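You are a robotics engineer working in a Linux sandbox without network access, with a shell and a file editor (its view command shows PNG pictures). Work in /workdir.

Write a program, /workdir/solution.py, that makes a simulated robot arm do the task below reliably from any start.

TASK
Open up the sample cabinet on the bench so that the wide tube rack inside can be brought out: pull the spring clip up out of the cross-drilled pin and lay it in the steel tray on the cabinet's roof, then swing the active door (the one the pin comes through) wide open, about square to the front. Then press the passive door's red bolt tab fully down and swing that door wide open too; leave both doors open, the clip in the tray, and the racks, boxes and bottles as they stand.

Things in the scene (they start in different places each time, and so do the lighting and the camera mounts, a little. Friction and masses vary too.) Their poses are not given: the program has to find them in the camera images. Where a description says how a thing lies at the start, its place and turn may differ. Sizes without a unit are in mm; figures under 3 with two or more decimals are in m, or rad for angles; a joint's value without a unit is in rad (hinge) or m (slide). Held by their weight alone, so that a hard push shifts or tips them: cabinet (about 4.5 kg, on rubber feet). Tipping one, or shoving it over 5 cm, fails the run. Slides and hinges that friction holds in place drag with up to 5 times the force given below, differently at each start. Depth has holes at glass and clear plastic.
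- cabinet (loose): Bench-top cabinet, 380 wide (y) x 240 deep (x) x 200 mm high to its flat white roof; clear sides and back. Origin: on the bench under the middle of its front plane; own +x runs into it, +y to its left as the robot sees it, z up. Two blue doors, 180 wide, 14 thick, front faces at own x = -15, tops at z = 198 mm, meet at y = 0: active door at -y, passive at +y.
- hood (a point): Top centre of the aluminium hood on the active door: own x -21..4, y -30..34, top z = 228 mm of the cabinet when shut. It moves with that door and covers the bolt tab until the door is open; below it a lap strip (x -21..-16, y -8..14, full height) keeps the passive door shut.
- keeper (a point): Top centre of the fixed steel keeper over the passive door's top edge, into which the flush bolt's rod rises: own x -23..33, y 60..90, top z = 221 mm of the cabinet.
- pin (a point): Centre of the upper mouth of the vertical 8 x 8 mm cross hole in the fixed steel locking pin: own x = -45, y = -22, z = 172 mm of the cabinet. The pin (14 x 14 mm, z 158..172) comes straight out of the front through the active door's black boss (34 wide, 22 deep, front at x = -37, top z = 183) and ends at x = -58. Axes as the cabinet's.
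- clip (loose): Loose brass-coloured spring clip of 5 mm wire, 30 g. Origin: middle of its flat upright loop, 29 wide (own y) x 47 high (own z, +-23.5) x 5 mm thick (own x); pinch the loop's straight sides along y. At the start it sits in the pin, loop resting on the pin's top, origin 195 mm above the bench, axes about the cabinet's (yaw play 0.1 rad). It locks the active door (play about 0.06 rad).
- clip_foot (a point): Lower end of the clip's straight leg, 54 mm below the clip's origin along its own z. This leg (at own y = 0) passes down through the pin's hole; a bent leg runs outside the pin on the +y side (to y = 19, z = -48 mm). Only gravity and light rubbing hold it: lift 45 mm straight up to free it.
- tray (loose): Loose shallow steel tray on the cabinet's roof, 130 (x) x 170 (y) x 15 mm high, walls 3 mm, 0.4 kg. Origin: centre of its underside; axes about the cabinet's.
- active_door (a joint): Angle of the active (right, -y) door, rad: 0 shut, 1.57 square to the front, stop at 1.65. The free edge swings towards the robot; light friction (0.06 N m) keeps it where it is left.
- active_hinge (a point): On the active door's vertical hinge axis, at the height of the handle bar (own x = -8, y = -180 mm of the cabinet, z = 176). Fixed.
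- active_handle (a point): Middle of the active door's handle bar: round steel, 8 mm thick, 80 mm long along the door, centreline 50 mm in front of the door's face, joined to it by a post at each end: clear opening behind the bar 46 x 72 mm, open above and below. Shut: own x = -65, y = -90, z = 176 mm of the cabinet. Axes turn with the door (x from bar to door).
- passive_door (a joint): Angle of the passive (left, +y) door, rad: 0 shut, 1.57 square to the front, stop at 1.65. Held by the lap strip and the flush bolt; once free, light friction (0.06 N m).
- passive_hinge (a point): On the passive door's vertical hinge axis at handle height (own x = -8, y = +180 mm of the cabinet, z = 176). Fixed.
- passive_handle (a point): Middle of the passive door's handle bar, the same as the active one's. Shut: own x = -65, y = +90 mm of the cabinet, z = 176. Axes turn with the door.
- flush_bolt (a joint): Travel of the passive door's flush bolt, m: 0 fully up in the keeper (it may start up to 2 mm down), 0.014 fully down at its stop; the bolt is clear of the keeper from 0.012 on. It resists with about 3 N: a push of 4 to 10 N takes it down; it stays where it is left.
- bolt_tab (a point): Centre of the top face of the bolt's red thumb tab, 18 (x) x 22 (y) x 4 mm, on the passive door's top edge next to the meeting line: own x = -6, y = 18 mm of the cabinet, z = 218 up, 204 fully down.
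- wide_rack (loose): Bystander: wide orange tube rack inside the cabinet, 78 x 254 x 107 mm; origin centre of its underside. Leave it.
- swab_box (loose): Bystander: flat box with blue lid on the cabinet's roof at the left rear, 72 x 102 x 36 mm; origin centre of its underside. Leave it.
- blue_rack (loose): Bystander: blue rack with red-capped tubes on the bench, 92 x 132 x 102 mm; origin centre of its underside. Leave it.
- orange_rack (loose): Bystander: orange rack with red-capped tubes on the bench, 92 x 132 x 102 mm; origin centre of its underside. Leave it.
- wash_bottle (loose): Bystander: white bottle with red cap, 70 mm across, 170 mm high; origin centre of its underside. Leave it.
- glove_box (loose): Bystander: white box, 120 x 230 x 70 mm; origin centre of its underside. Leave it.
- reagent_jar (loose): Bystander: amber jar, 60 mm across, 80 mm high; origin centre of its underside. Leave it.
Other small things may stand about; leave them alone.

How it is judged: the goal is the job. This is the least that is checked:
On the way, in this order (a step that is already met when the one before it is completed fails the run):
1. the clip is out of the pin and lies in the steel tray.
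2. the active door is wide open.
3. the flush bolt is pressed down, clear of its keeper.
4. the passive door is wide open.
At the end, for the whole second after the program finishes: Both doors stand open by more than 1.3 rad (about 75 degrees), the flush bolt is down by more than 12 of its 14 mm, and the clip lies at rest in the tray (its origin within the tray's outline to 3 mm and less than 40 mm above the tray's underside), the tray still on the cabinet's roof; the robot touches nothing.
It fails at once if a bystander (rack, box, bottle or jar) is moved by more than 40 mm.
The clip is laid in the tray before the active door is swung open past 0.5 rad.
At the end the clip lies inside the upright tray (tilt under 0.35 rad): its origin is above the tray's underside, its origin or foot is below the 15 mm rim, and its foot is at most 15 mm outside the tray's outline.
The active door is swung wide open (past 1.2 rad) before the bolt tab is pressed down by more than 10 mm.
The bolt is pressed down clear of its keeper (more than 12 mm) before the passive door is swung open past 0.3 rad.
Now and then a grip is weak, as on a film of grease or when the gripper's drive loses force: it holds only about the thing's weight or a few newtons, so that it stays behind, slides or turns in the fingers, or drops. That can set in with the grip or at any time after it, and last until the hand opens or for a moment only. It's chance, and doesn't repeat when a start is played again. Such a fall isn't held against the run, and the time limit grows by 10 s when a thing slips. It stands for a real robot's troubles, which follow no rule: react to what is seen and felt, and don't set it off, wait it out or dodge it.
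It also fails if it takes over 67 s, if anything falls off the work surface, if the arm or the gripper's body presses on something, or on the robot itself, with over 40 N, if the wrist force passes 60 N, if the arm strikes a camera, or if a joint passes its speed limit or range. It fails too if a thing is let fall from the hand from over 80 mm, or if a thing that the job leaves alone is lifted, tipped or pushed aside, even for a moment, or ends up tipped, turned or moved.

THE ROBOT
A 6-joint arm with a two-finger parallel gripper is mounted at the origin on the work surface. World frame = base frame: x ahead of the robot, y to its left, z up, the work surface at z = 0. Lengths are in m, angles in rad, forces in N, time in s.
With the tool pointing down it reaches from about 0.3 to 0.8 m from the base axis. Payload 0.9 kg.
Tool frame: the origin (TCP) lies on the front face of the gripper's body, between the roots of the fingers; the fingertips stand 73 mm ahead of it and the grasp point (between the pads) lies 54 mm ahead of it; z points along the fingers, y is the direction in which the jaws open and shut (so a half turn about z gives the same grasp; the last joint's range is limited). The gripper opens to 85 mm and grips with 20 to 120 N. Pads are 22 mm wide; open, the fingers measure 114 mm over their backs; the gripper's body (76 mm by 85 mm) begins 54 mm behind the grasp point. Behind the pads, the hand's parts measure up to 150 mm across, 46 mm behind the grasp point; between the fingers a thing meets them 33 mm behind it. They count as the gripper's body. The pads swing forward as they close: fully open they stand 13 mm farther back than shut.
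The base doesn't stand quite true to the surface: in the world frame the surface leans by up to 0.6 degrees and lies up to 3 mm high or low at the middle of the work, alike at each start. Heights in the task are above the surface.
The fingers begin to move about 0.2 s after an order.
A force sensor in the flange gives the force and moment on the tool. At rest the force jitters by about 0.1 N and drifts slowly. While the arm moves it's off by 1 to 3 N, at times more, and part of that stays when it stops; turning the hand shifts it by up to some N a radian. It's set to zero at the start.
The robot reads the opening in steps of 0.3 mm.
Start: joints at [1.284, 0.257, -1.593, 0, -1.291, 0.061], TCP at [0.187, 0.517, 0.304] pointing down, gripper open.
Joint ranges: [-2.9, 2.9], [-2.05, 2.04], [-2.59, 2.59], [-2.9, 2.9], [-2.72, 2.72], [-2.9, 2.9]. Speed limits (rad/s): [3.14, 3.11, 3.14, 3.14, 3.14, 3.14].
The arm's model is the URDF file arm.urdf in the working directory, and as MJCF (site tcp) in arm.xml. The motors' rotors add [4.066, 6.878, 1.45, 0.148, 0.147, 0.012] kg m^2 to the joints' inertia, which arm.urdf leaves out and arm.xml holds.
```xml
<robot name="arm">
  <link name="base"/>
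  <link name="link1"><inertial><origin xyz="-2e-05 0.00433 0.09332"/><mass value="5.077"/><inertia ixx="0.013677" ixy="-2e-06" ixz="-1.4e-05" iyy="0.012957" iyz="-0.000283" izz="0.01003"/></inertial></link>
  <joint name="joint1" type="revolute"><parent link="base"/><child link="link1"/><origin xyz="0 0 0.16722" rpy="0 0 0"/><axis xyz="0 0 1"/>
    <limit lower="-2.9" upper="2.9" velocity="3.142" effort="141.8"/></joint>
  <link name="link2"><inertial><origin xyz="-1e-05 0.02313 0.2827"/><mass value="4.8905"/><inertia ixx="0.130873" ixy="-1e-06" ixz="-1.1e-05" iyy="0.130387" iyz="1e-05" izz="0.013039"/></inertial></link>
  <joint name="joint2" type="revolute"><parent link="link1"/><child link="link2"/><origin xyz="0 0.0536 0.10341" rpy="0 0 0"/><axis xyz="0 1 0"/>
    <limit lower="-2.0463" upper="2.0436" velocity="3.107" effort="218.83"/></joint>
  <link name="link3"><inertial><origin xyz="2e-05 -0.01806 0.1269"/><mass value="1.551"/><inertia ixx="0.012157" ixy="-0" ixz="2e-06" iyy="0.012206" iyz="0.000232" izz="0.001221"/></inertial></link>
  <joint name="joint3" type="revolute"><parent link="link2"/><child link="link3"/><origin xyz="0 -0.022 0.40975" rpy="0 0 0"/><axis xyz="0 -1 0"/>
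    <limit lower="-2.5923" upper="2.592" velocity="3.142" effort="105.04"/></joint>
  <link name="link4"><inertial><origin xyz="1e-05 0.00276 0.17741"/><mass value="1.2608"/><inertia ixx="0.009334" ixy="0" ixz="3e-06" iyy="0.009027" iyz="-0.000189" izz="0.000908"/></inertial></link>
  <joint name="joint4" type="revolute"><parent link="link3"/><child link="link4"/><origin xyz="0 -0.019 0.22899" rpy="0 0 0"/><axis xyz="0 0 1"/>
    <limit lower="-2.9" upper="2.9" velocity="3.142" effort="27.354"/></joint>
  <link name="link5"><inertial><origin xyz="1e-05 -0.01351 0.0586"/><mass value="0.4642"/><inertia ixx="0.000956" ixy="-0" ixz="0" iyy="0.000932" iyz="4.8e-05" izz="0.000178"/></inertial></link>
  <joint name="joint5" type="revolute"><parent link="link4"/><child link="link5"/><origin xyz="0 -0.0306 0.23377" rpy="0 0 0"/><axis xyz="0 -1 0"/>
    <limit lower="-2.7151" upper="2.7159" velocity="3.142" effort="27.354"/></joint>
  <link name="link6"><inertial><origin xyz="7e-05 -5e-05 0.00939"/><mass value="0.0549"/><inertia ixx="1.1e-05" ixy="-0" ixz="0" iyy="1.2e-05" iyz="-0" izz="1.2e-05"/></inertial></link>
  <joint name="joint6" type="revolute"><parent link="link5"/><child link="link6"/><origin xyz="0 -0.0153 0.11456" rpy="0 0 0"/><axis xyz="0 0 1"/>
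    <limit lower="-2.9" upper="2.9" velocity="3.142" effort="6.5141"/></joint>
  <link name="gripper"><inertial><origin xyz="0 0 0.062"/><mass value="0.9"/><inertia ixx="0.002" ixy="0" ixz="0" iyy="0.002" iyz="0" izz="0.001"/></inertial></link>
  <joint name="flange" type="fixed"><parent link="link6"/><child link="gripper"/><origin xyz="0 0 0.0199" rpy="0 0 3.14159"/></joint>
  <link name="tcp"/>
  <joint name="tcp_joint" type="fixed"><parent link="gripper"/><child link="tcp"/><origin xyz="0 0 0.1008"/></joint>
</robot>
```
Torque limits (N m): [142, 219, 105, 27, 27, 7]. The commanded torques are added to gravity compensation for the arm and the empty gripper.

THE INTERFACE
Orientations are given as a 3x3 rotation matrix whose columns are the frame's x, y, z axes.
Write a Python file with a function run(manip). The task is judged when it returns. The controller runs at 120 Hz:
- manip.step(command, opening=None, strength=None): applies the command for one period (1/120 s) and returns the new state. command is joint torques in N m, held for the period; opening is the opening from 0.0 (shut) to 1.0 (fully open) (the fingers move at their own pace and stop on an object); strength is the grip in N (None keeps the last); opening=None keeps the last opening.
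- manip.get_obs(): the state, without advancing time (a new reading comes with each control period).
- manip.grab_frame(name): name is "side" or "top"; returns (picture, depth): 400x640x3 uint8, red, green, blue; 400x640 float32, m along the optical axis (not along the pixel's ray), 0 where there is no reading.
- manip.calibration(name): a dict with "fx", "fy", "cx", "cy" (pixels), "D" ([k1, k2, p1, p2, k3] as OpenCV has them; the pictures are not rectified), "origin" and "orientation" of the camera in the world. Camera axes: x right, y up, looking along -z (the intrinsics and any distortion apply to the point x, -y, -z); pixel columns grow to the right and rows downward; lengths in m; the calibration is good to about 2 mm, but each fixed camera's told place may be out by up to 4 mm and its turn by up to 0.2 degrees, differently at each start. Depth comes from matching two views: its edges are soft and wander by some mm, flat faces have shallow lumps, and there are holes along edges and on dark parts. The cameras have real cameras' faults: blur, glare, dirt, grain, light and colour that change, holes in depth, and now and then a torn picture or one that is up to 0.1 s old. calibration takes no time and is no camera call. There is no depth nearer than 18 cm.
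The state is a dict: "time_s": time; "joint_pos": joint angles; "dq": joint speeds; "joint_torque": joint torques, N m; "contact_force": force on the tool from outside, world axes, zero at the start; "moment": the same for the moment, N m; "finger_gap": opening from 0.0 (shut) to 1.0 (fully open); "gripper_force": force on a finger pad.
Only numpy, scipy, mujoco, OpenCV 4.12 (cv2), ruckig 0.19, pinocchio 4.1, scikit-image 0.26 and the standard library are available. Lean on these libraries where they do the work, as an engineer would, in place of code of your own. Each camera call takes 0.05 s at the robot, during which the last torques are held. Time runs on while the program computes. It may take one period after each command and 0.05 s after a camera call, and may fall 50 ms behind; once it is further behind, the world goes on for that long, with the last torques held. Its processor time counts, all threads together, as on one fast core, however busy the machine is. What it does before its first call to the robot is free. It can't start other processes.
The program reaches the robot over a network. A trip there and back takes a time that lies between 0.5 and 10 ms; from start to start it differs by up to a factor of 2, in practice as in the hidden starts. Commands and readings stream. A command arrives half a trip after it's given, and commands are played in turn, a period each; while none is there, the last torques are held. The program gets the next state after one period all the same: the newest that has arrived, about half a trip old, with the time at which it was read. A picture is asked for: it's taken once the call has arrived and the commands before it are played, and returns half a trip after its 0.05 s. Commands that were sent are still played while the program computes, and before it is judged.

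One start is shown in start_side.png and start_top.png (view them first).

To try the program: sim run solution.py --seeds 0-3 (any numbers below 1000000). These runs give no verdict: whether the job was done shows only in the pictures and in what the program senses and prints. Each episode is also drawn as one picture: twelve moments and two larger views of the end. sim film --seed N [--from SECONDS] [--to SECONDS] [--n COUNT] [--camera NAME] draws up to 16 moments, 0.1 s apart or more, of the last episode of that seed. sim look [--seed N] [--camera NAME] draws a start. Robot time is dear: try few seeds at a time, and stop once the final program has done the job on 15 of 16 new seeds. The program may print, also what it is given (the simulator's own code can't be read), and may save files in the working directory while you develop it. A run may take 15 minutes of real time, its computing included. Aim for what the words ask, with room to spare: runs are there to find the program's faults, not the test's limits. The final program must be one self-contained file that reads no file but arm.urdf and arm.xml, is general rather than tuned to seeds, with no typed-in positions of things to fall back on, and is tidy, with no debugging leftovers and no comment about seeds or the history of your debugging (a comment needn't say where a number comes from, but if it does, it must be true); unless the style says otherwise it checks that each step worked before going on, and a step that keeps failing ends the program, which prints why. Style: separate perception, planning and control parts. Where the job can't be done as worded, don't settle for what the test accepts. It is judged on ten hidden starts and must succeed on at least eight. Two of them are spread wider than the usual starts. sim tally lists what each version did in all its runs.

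View /workdir/start_side.png

View /workdir/start_top.png

```bash
cd /workdir; ls -la; cat arm.xml; sim --help; sim run --help; sim film --help; sim look --help; nproc; python -V
```

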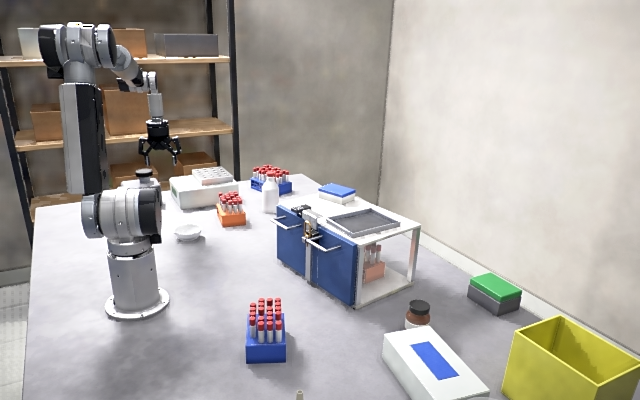

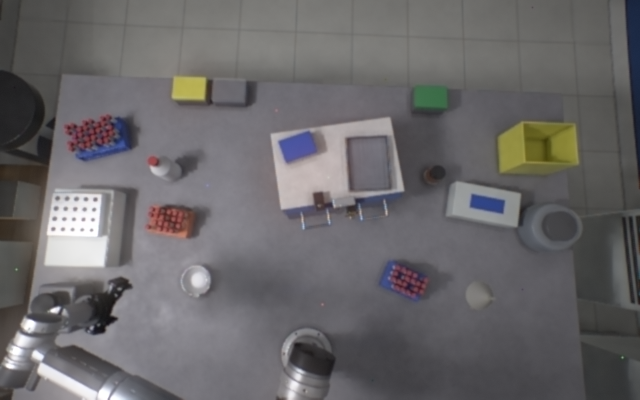

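```text
total 552
drwxr-xr-x  3 agent agent   4096 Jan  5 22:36 .
drwxr-xr-x 23 root  root    4096 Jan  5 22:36 ..
-rw-r--r--  1 agent agent   3042 Jan  1  1970 arm.urdf
-rw-r--r--  1 agent agent   2078 Jan  1  1970 arm.xml
drwxr-xr-x  2 agent agent   4096 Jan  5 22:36 pics
-rw-r--r--  1 agent agent 300452 Jan  1  1970 start_side.png
-rw-r--r--  1 agent agent 241009 Jan  1  1970 start_top.png
<mujoco model="arm">
  <compiler angle="radian" eulerseq="XYZ"/>
  <worldbody>
    <body name="link1" pos="0 0 0.16722" euler="0 0 0">
      <joint name="joint1" axis="0 0 1" range="-2.9 2.9" armature="4.07"/>
      <inertial pos="-2e-05 0.00433 0.09332" mass="5.077" fullinertia="0.013677 0.012957 0.01003 -2e-06 -1.4e-05 -0.000283"/>
      <body name="link2" pos="0 0.0536 0.10341" euler="0 0 0">
        <joint name="joint2" axis="0 1 0" range="-2.0463 2.0436" armature="6.88"/>
        <inertial pos="-1e-05 0.02313 0.2827" mass="4.8905" fullinertia="0.130873 0.130387 0.013039 -1e-06 -1.1e-05 1e-05"/>
        <body name="link3" pos="0 -0.022 0.40975" euler="0 0 0">
          <joint name="joint3" axis="0 -1 0" range="-2.5923 2.592" armature="1.45"/>
          <inertial pos="2e-05 -0.01806 0.1269" mass="1.551" fullinertia="0.012157 0.012206 0.001221 -0 2e-06 0.000232"/>
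          <body name="link4" pos="0 -0.019 0.22899" euler="0 0 0">
            <joint name="joint4" axis="0 0 1" range="-2.9 2.9" armature="0.148"/>
            <inertial pos="1e-05 0.00276 0.17741" mass="1.2608" fullinertia="0.009334 0.009027 0.000908 0 3e-06 -0.000189"/>
            <body name="link5" pos="0 -0.0306 0.23377" euler="0 0 0">
              <joint name="joint5" axis="0 -1 0" range="-2.7151 2.7159" armature="0.147"/>
              <inertial pos="1e-05 -0.01351 0.0586" mass="0.4642" fullinertia="0.000956 0.000932 0.000178 -0 0 4.8e-05"/>
              <body name="link6" pos="0 -0.0153 0.11456" euler="0 0 0">
                <joint name="joint6" axis="0 0 1" range="-2.9 2.9" armature="0.0121"/>
                <inertial pos="7e-05 -5e-05 0.00939" mass="0.0549" fullinertia="1.1e-05 1.2e-05 1.2e-05 -0 0 -0"/>
                <body name="gripper" pos="0 0 0.0199" euler="0 0 3.14159">
                  <inertial pos="0 0 0.062" mass="0.9" diaginertia="0.002 0.002 0.001"/>
                  <site name="tcp" pos="0 0 0.1008"/>
                </body>
              </body>
            </body>
          </body>
        </body>
      </body>
    </body>
  </worldbody>
</mujoco>usage: sim [-h] {run,look,film,tally} ...

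positional arguments:
  {run,look,film,tally}

options:
  -h, --help            show this help message and exit
usage: sim run [-h] [--seeds SEEDS] [--film] program

positional arguments:
  program

options:
  -h, --help     show this help message and exit
  --seeds SEEDS
  --film
usage: sim film [-h] [--seed SEED] [--from START] [--to STOP] [--n N]
                [--camera CAMERA]

options:
  -h, --help       show this help message and exit
  --seed SEED
  --from START
  --to STOP
  --n N
  --camera CAMERA
usage: sim look [-h] [--seed SEED] [--camera CAMERA]

options:
  -h, --help       show this help message and exit
  --seed SEED
  --camera CAMERA
4
Python 3.13.15
```

```bash
cd /workdir; mkdir -p dev data; cat > dev/cap.py <<'E'
import numpy as np, pickle, time, os
def run(m):
    d={'cal':{n:m.calibration(n) for n in('side','top')},'obs':m.get_obs(),'side':[],'top':[]}
    for i in range(6):
        for n in('side','top'):
            d[n].append(m.grab_frame(n))
    d['obs2']=m.get_obs()
    k='%d'%(abs(d['cal']['top']['origin'][0])*1e7)
    pickle.dump(d,open('/workdir/data/cap_%s.pkl'%k,'wb'))
    print('KEY',k); print(d['cal']); print(d['obs'],d['obs2'])
E
time sim run dev/cap.py --seeds 0-5; ls data pics
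```

```text
seed 0: ran (1.92 s)
  peaks (forces smoothed over 0.04 s; joint_speed as a share of its limit): {'wrist_N': 0.02, 'joint_speed': 0.0}
  printed:
    KEY 3533552
    {'side': {'fx': 471.7, 'fy': 471.7, 'cx': 305.7, 'cy': 223.39999999999998, 'D': array([-0.0166,  0.    ,  0.    ,  0.    ,  0.    ]), 'origin': array([-0.09653316, -1.23179507,  0.69087622]), 'orientation': array([[ 0.89339132,  0.16565705, -0.41762386],
           [-0.44927548,  0.33326812, -0.82890524],
           [ 0.00186672,  0.92816491,  0.3721645 ]])}, 'top': {'fx': 363.35555555555555, 'fy': 363.35555555555555, 'cx': 319.5, 'cy': 199.5, 'D': array([-0.05,  0.06,  0.  ,  0.  ,  0.  ]), 'origin': array([ 0.35335525, -0.03028124,  1.28183554]), 'orientation': array([[-5.90011074e-03,  9.91087476e-01, -1.33081945e-01],
           [-9.99981637e-01, -6.03173368e-03, -5.85904537e-04],
           [-1.38339750e-03,  1.33076044e-01,  9.91104865e-01]])}}
    {'time_s': 0.0, 'joint_pos': array([ 1.28360302e+00,  2.57651193e-01, -1.59395469e+00,  7.11934786e-05,
           -1.29109943e+00,  6.05956054e-02]), 'dq': array([ 1.48307987e-03, -8.57427809e-04, -2.99540492e-03, -1.23939007e-03,
           -2.46658716e-03, -9.89127931e-05]), 'joint_torque': array([-1.57896108e-01, -2.06016418e+01,  1.28498336e+01, -6.00972267e-01,
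           -6.78262458e-03,  4.66536458e-03]), 'contact_force': array([0., 0., 0.]), 'moment': array([-6.84788710e-05, -9.63519592e-04,  5.82843022e-04]), 'gripper_force': 0.0, 'finger_gap': 1.0000936768149882} {'time_s': 0.625, 'joint_pos': array([ 1.28360500e+00,  2.57653253e-01, -1.59395847e+00,  6.95666204e-05,
           -1.29109803e+00,  6.05966813e-02]), 'dq': array([ 0.00023122, -0.00072224,  0.00067746, -0.00070368, -0.00084274,
           -0.00125847]), 'joint_torque': array([-1.84515644e-01, -2.06736242e+01,  1.28450579e+01, -5.79913826e-01,
           -1.20153348e-02,  1.26245699e-02]), 'contact_force': array([-0.07944456, -0.01901641, -0.04098942]), 'moment': array([ 0.00745786,  0.00841828, -0.01352694]), 'gripper_force': 0.0, 'finger_gap': 1.0000936768149882}
seed 1: ran (1.92 s)
  peaks (forces smoothed over 0.04 s; joint_speed as a share of its limit): {'wrist_N': 0.02, 'joint_speed': 0.0}
  printed:
    KEY 3384963
    {'side': {'fx': 471.7, 'fy': 471.7, 'cx': 305.7, 'cy': 223.39999999999998, 'D': array([-0.0166,  0.    ,  0.    ,  0.    ,  0.    ]), 'origin': array([-0.09691373, -1.21730737,  0.70510771]), 'orientation': array([[ 0.88709269,  0.20331599, -0.41440219],
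           [-0.46040865,  0.32550873, -0.82587405],
           [-0.03302187,  0.92342118,  0.38236485]])}, 'top': {'fx': 363.35555555555555, 'fy': 363.35555555555555, 'cx': 319.5, 'cy': 199.5, 'D': array([-0.05,  0.06,  0.  ,  0.  ,  0.  ]), 'origin': array([ 0.33849638, -0.0205422 ,  1.30463093]), 'orientation': array([[-0.02007499,  0.9896964 , -0.14176755],
           [-0.99978194, -0.02068734, -0.00284674],
           [-0.0057502 ,  0.14167949,  0.98989588]])}}
    {'time_s': 0.0, 'joint_pos': array([ 1.28360507e+00,  2.57653078e-01, -1.59395756e+00,  6.91461731e-05,
           -1.29109885e+00,  6.06010457e-02]), 'dq': array([-0.00055662,  0.00058042, -0.00256037, -0.00013456,  0.00320927,
            0.00247473]), 'joint_torque': array([-1.55373560e-01, -2.06168956e+01,  1.28555909e+01, -5.99244752e-01,
            6.07171794e-03,  1.08449170e-02]), 'contact_force': array([0., 0., 0.]), 'moment': array([0.01116774, 0.00744473, 0.00420813]), 'gripper_force': 0.0, 'finger_gap': 1.0000936768149882} {'time_s': 0.625, 'joint_pos': array([ 1.28360345e+00,  2.57651305e-01, -1.59395943e+00,  7.26744644e-05,
           -1.29109950e+00,  6.06034978e-02]), 'dq': array([ 0.00096069,  0.00086657, -0.00076826,  0.00223909,  0.00146231,
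           -0.00312923]), 'joint_torque': array([-1.37513709e-01, -2.06832827e+01,  1.28690298e+01, -5.79052641e-01,
           -1.85107210e-02,  9.94048961e-04]), 'contact_force': array([ 0.16171756,  0.12309064, -0.11801183]), 'moment': array([ 0.01120223, -0.01398759,  0.00613366]), 'gripper_force': 0.0, 'finger_gap': 1.0000936768149882}
seed 2: ran (1.92 s)
  peaks (forces smoothed over 0.04 s; joint_speed as a share of its limit): {'wrist_N': 0.02, 'joint_speed': 0.0}
  printed:
    KEY 3481959
    {'side': {'fx': 471.7, 'fy': 471.7, 'cx': 305.7, 'cy': 223.39999999999998, 'D': array([-0.0166,  0.    ,  0.    ,  0.    ,  0.    ]), 'origin': array([-0.1010299 , -1.21468227,  0.7265519 ]), 'orientation': array([[ 0.8870076 ,  0.18046473, -0.42502941],
           [-0.46174592,  0.35237463, -0.81401648],
           [ 0.00286832,  0.9182944 ,  0.39588783]])}, 'top': {'fx': 363.35555555555555, 'fy': 363.35555555555555, 'cx': 319.5, 'cy': 199.5, 'D': array([-0.05,  0.06,  0.  ,  0.  ,  0.  ]), 'origin': array([ 0.34819594, -0.00264104,  1.30769371]), 'orientation': array([[ 0.01499988,  0.99053533, -0.13643595],
           [-0.99960169,  0.0181176 ,  0.02163812],
           [ 0.02390522,  0.13605704,  0.99041255]])}}
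    {'time_s': 0.0, 'joint_pos': array([ 1.28360784e+00,  2.57653148e-01, -1.59395623e+00,  7.10016776e-05,
           -1.29110109e+00,  6.06026958e-02]), 'dq': array([-0.00092445, -0.00126115,  0.00183407,  0.00105241,  0.00178007,
           -0.00226775]), 'joint_torque': array([-1.57854319e-01, -2.06271494e+01,  1.28493790e+01, -6.01204164e-01,
           -5.72711062e-03, -8.36691837e-03]), 'contact_force': array([0., 0., 0.]), 'moment': array([-0.00017144,  0.00162243,  0.00122346]), 'gripper_force': 0.0, 'finger_gap': 1.0000936768149882} {'time_s': 0.6167, 'joint_pos': array([ 1.28360545e+00,  2.57650905e-01, -1.59395939e+00,  7.10798599e-05,
           -1.29109815e+00,  6.06007448e-02]), 'dq': array([ 0.00068921,  0.00030759,  0.0028896 , -0.00428942,  0.00047121,
           -0.00098612]), 'joint_torque': array([-1.72107289e-01, -2.06793119e+01,  1.28632012e+01, -5.93406470e-01,
           -4.62036642e-03,  5.71247159e-03]), 'contact_force': array([-0.07037262, -0.02317356, -0.01709889]), 'moment': array([ 0.01020187, -0.01224668,  0.00185474]), 'gripper_force': 0.0, 'finger_gap': 1.0000936768149882}
seed 3: ran (1.97 s, 0.05 s of it while the program computed)
  peaks (forces smoothed over 0.04 s; joint_speed as a share of its limit): {'wrist_N': 0.02, 'joint_speed': 0.0}
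  printed:
    KEY 3614679
    {'side': {'fx': 471.7, 'fy': 471.7, 'cx': 305.7, 'cy': 223.39999999999998, 'D': array([-0.0166,  0.    ,  0.    ,  0.    ,  0.    ]), 'origin': array([-0.11694308, -1.20985751,  0.69086018]), 'orientation': array([[ 0.888029  ,  0.16863787, -0.42774498],
           [-0.45978053,  0.33080559, -0.82411742],
           [ 0.00252303,  0.92850898,  0.37130137]])}, 'top': {'fx': 363.35555555555555, 'fy': 363.35555555555555, 'cx': 319.5, 'cy': 199.5, 'D': array([-0.05,  0.06,  0.  ,  0.  ,  0.  ]), 'origin': array([ 0.36146795, -0.01956813,  1.30886608]), 'orientation': array([[ 0.02313024,  0.99397869, -0.10710443],
           [-0.99965732,  0.0216819 , -0.01466763],
           [-0.01225708,  0.10740699,  0.99413958]])}}
    {'time_s': 0.0, 'joint_pos': array([ 1.28360585e+00,  2.57652778e-01, -1.59395829e+00,  7.07679384e-05,
           -1.29109608e+00,  6.05999620e-02]), 'dq': array([-0.0014102 ,  0.0015342 ,  0.00028118,  0.00163956, -0.00058986,
           -0.00157509]), 'joint_torque': array([-1.67590327e-01, -2.06443768e+01,  1.28467584e+01, -5.88153653e-01,
           -2.37862519e-04, -1.65580637e-03]), 'contact_force': array([0., 0., 0.]), 'moment': array([-0.00879174,  0.00137703,  0.00670217]), 'gripper_force': 0.0, 'finger_gap': 1.0000936768149882} {'time_s': 0.625, 'joint_pos': array([ 1.28360429e+00,  2.57650789e-01, -1.59396033e+00,  6.81089554e-05,
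           -1.29110074e+00,  6.05979275e-02]), 'dq': array([-6.60764690e-04, -1.84618020e-03, -3.44517593e-03, -2.07295651e-05,
            1.42561323e-03, -1.07507451e-04]), 'joint_torque': array([-1.40206190e-01, -2.06782835e+01,  1.28735536e+01, -5.93955057e-01,
           -1.94560871e-02,  6.31815080e-04]), 'contact_force': array([-0.10519737,  0.10348622, -0.01222027]), 'moment': array([-0.00784655, -0.01268441, -0.00352851]), 'gripper_force': 0.0, 'finger_gap': 1.0000936768149882}
seed 4: ran (1.92 s)
  peaks (forces smoothed over 0.04 s; joint_speed as a share of its limit): {'wrist_N': 0.02, 'joint_speed': 0.0}
  printed:
    KEY 3391746
    {'side': {'fx': 471.7, 'fy': 471.7, 'cx': 305.7, 'cy': 223.39999999999998, 'D': array([-0.0166,  0.    ,  0.    ,  0.    ,  0.    ]), 'origin': array([-0.08107823, -1.2438116 ,  0.71938258]), 'orientation': array([[ 0.90589294,  0.16890679, -0.38836642],
           [-0.42345432,  0.34682063, -0.83690017],
           [-0.00666463,  0.92259739,  0.38570667]])}, 'top': {'fx': 363.35555555555555, 'fy': 363.35555555555555, 'cx': 319.5, 'cy': 199.5, 'D': array([-0.05,  0.06,  0.  ,  0.  ,  0.  ]), 'origin': array([ 0.3391747 , -0.03336938,  1.30884455]), 'orientation': array([[ 0.0131148 ,  0.98948956, -0.14400836],
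           [-0.99976531,  0.01049256, -0.01895342],
           [-0.01724319,  0.14422313,  0.98939495]])}}
    {'time_s': 0.0, 'joint_pos': array([ 1.28360556e+00,  2.57653164e-01, -1.59395682e+00,  7.24171454e-05,
           -1.29109842e+00,  6.05998218e-02]), 'dq': array([-0.00031425,  0.00075893, -0.00088059, -0.0013284 , -0.00136855,
            0.00060271]), 'joint_torque': array([-1.59882983e-01, -2.06361750e+01,  1.28467063e+01, -5.96591159e-01,
           -1.61301938e-02, -6.35320125e-03]), 'contact_force': array([0., 0., 0.]), 'moment': array([ 0.00155959, -0.00291695,  0.01364987]), 'gripper_force': 0.0, 'finger_gap': 1.0000936768149882} {'time_s': 0.6167, 'joint_pos': array([ 1.28360687e+00,  2.57652889e-01, -1.59395784e+00,  7.13573784e-05,
           -1.29109887e+00,  6.05987832e-02]), 'dq': array([ 0.00182676,  0.00160539,  0.00061675,  0.00199341, -0.00050474,
           -0.00072293]), 'joint_torque': array([-1.72201986e-01, -2.06901096e+01,  1.28561865e+01, -5.69486167e-01,
            9.30529041e-03,  9.67732295e-03]), 'contact_force': array([-0.00248263,  0.12198916,  0.08144553]), 'moment': array([ 0.00047   , -0.00360187,  0.0133716 ]), 'gripper_force': 0.0, 'finger_gap': 1.0000936768149882}
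seed 5: ran (1.92 s)
  peaks (forces smoothed over 0.04 s; joint_speed as a share of its limit): {'wrist_N': 0.02, 'joint_speed': 0.0}
  printed:
    KEY 3473450
    {'side': {'fx': 471.7, 'fy': 471.7, 'cx': 305.7, 'cy': 223.39999999999998, 'D': array([-0.0166,  0.    ,  0.    ,  0.    ,  0.    ]), 'origin': array([-0.11275474, -1.22043749,  0.70955339]), 'orientation': array([[ 0.88450721,  0.19875755, -0.42206923],
           [-0.46537238,  0.31230233, -0.82818827],
           [-0.03279547,  0.92895785,  0.36872993]])}, 'top': {'fx': 363.35555555555555, 'fy': 363.35555555555555, 'cx': 319.5, 'cy': 199.5, 'D': array([-0.05,  0.06,  0.  ,  0.  ,  0.  ]), 'origin': array([ 0.347345  , -0.00801641,  1.29595454]), 'orientation': array([[-0.01466009,  0.99164199, -0.12818443],
           [-0.9998009 , -0.01280223,  0.01530566],
           [ 0.01353669,  0.12838329,  0.99163223]])}}
    {'time_s': 0.0, 'joint_pos': array([ 1.28360600e+00,  2.57650984e-01, -1.59395735e+00,  6.76313764e-05,
           -1.29109803e+00,  6.05972374e-02]), 'dq': array([ 0.00080961,  0.00317339, -0.00147962, -0.0026444 ,  0.00090189,
           -0.00014529]), 'joint_torque': array([-1.58732362e-01, -2.06574949e+01,  1.28350550e+01, -5.91229644e-01,
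           -1.92522949e-02,  5.42800973e-03]), 'contact_force': array([0., 0., 0.]), 'moment': array([-0.01313651, -0.00462026, -0.00112073]), 'gripper_force': 0.0, 'finger_gap': 1.0000936768149882} {'time_s': 0.625, 'joint_pos': array([ 1.28360754e+00,  2.57650663e-01, -1.59395976e+00,  6.87915741e-05,
           -1.29109836e+00,  6.06000995e-02]), 'dq': array([-0.00087137,  0.00091341,  0.00051309, -0.0019733 ,  0.00056632,
           -0.00196257]), 'joint_torque': array([-1.71283535e-01, -2.06711893e+01,  1.28742276e+01, -5.93484670e-01,
           -2.70121883e-04,  7.14265692e-03]), 'contact_force': array([ 0.13743819, -0.09178279,  0.11449835]), 'moment': array([ 0.00908275, -0.00260138, -0.00427177]), 'gripper_force': 0.0, 'finger_gap': 1.0000936768149882}
6 run
data:
cap_3384963.pkl
cap_3391746.pkl
cap_3473450.pkl
cap_3481959.pkl
cap_3533552.pkl
cap_3614679.pkl

pics:

real	0m24.301s
user	0m0.057s
sys	0m0.009s
```

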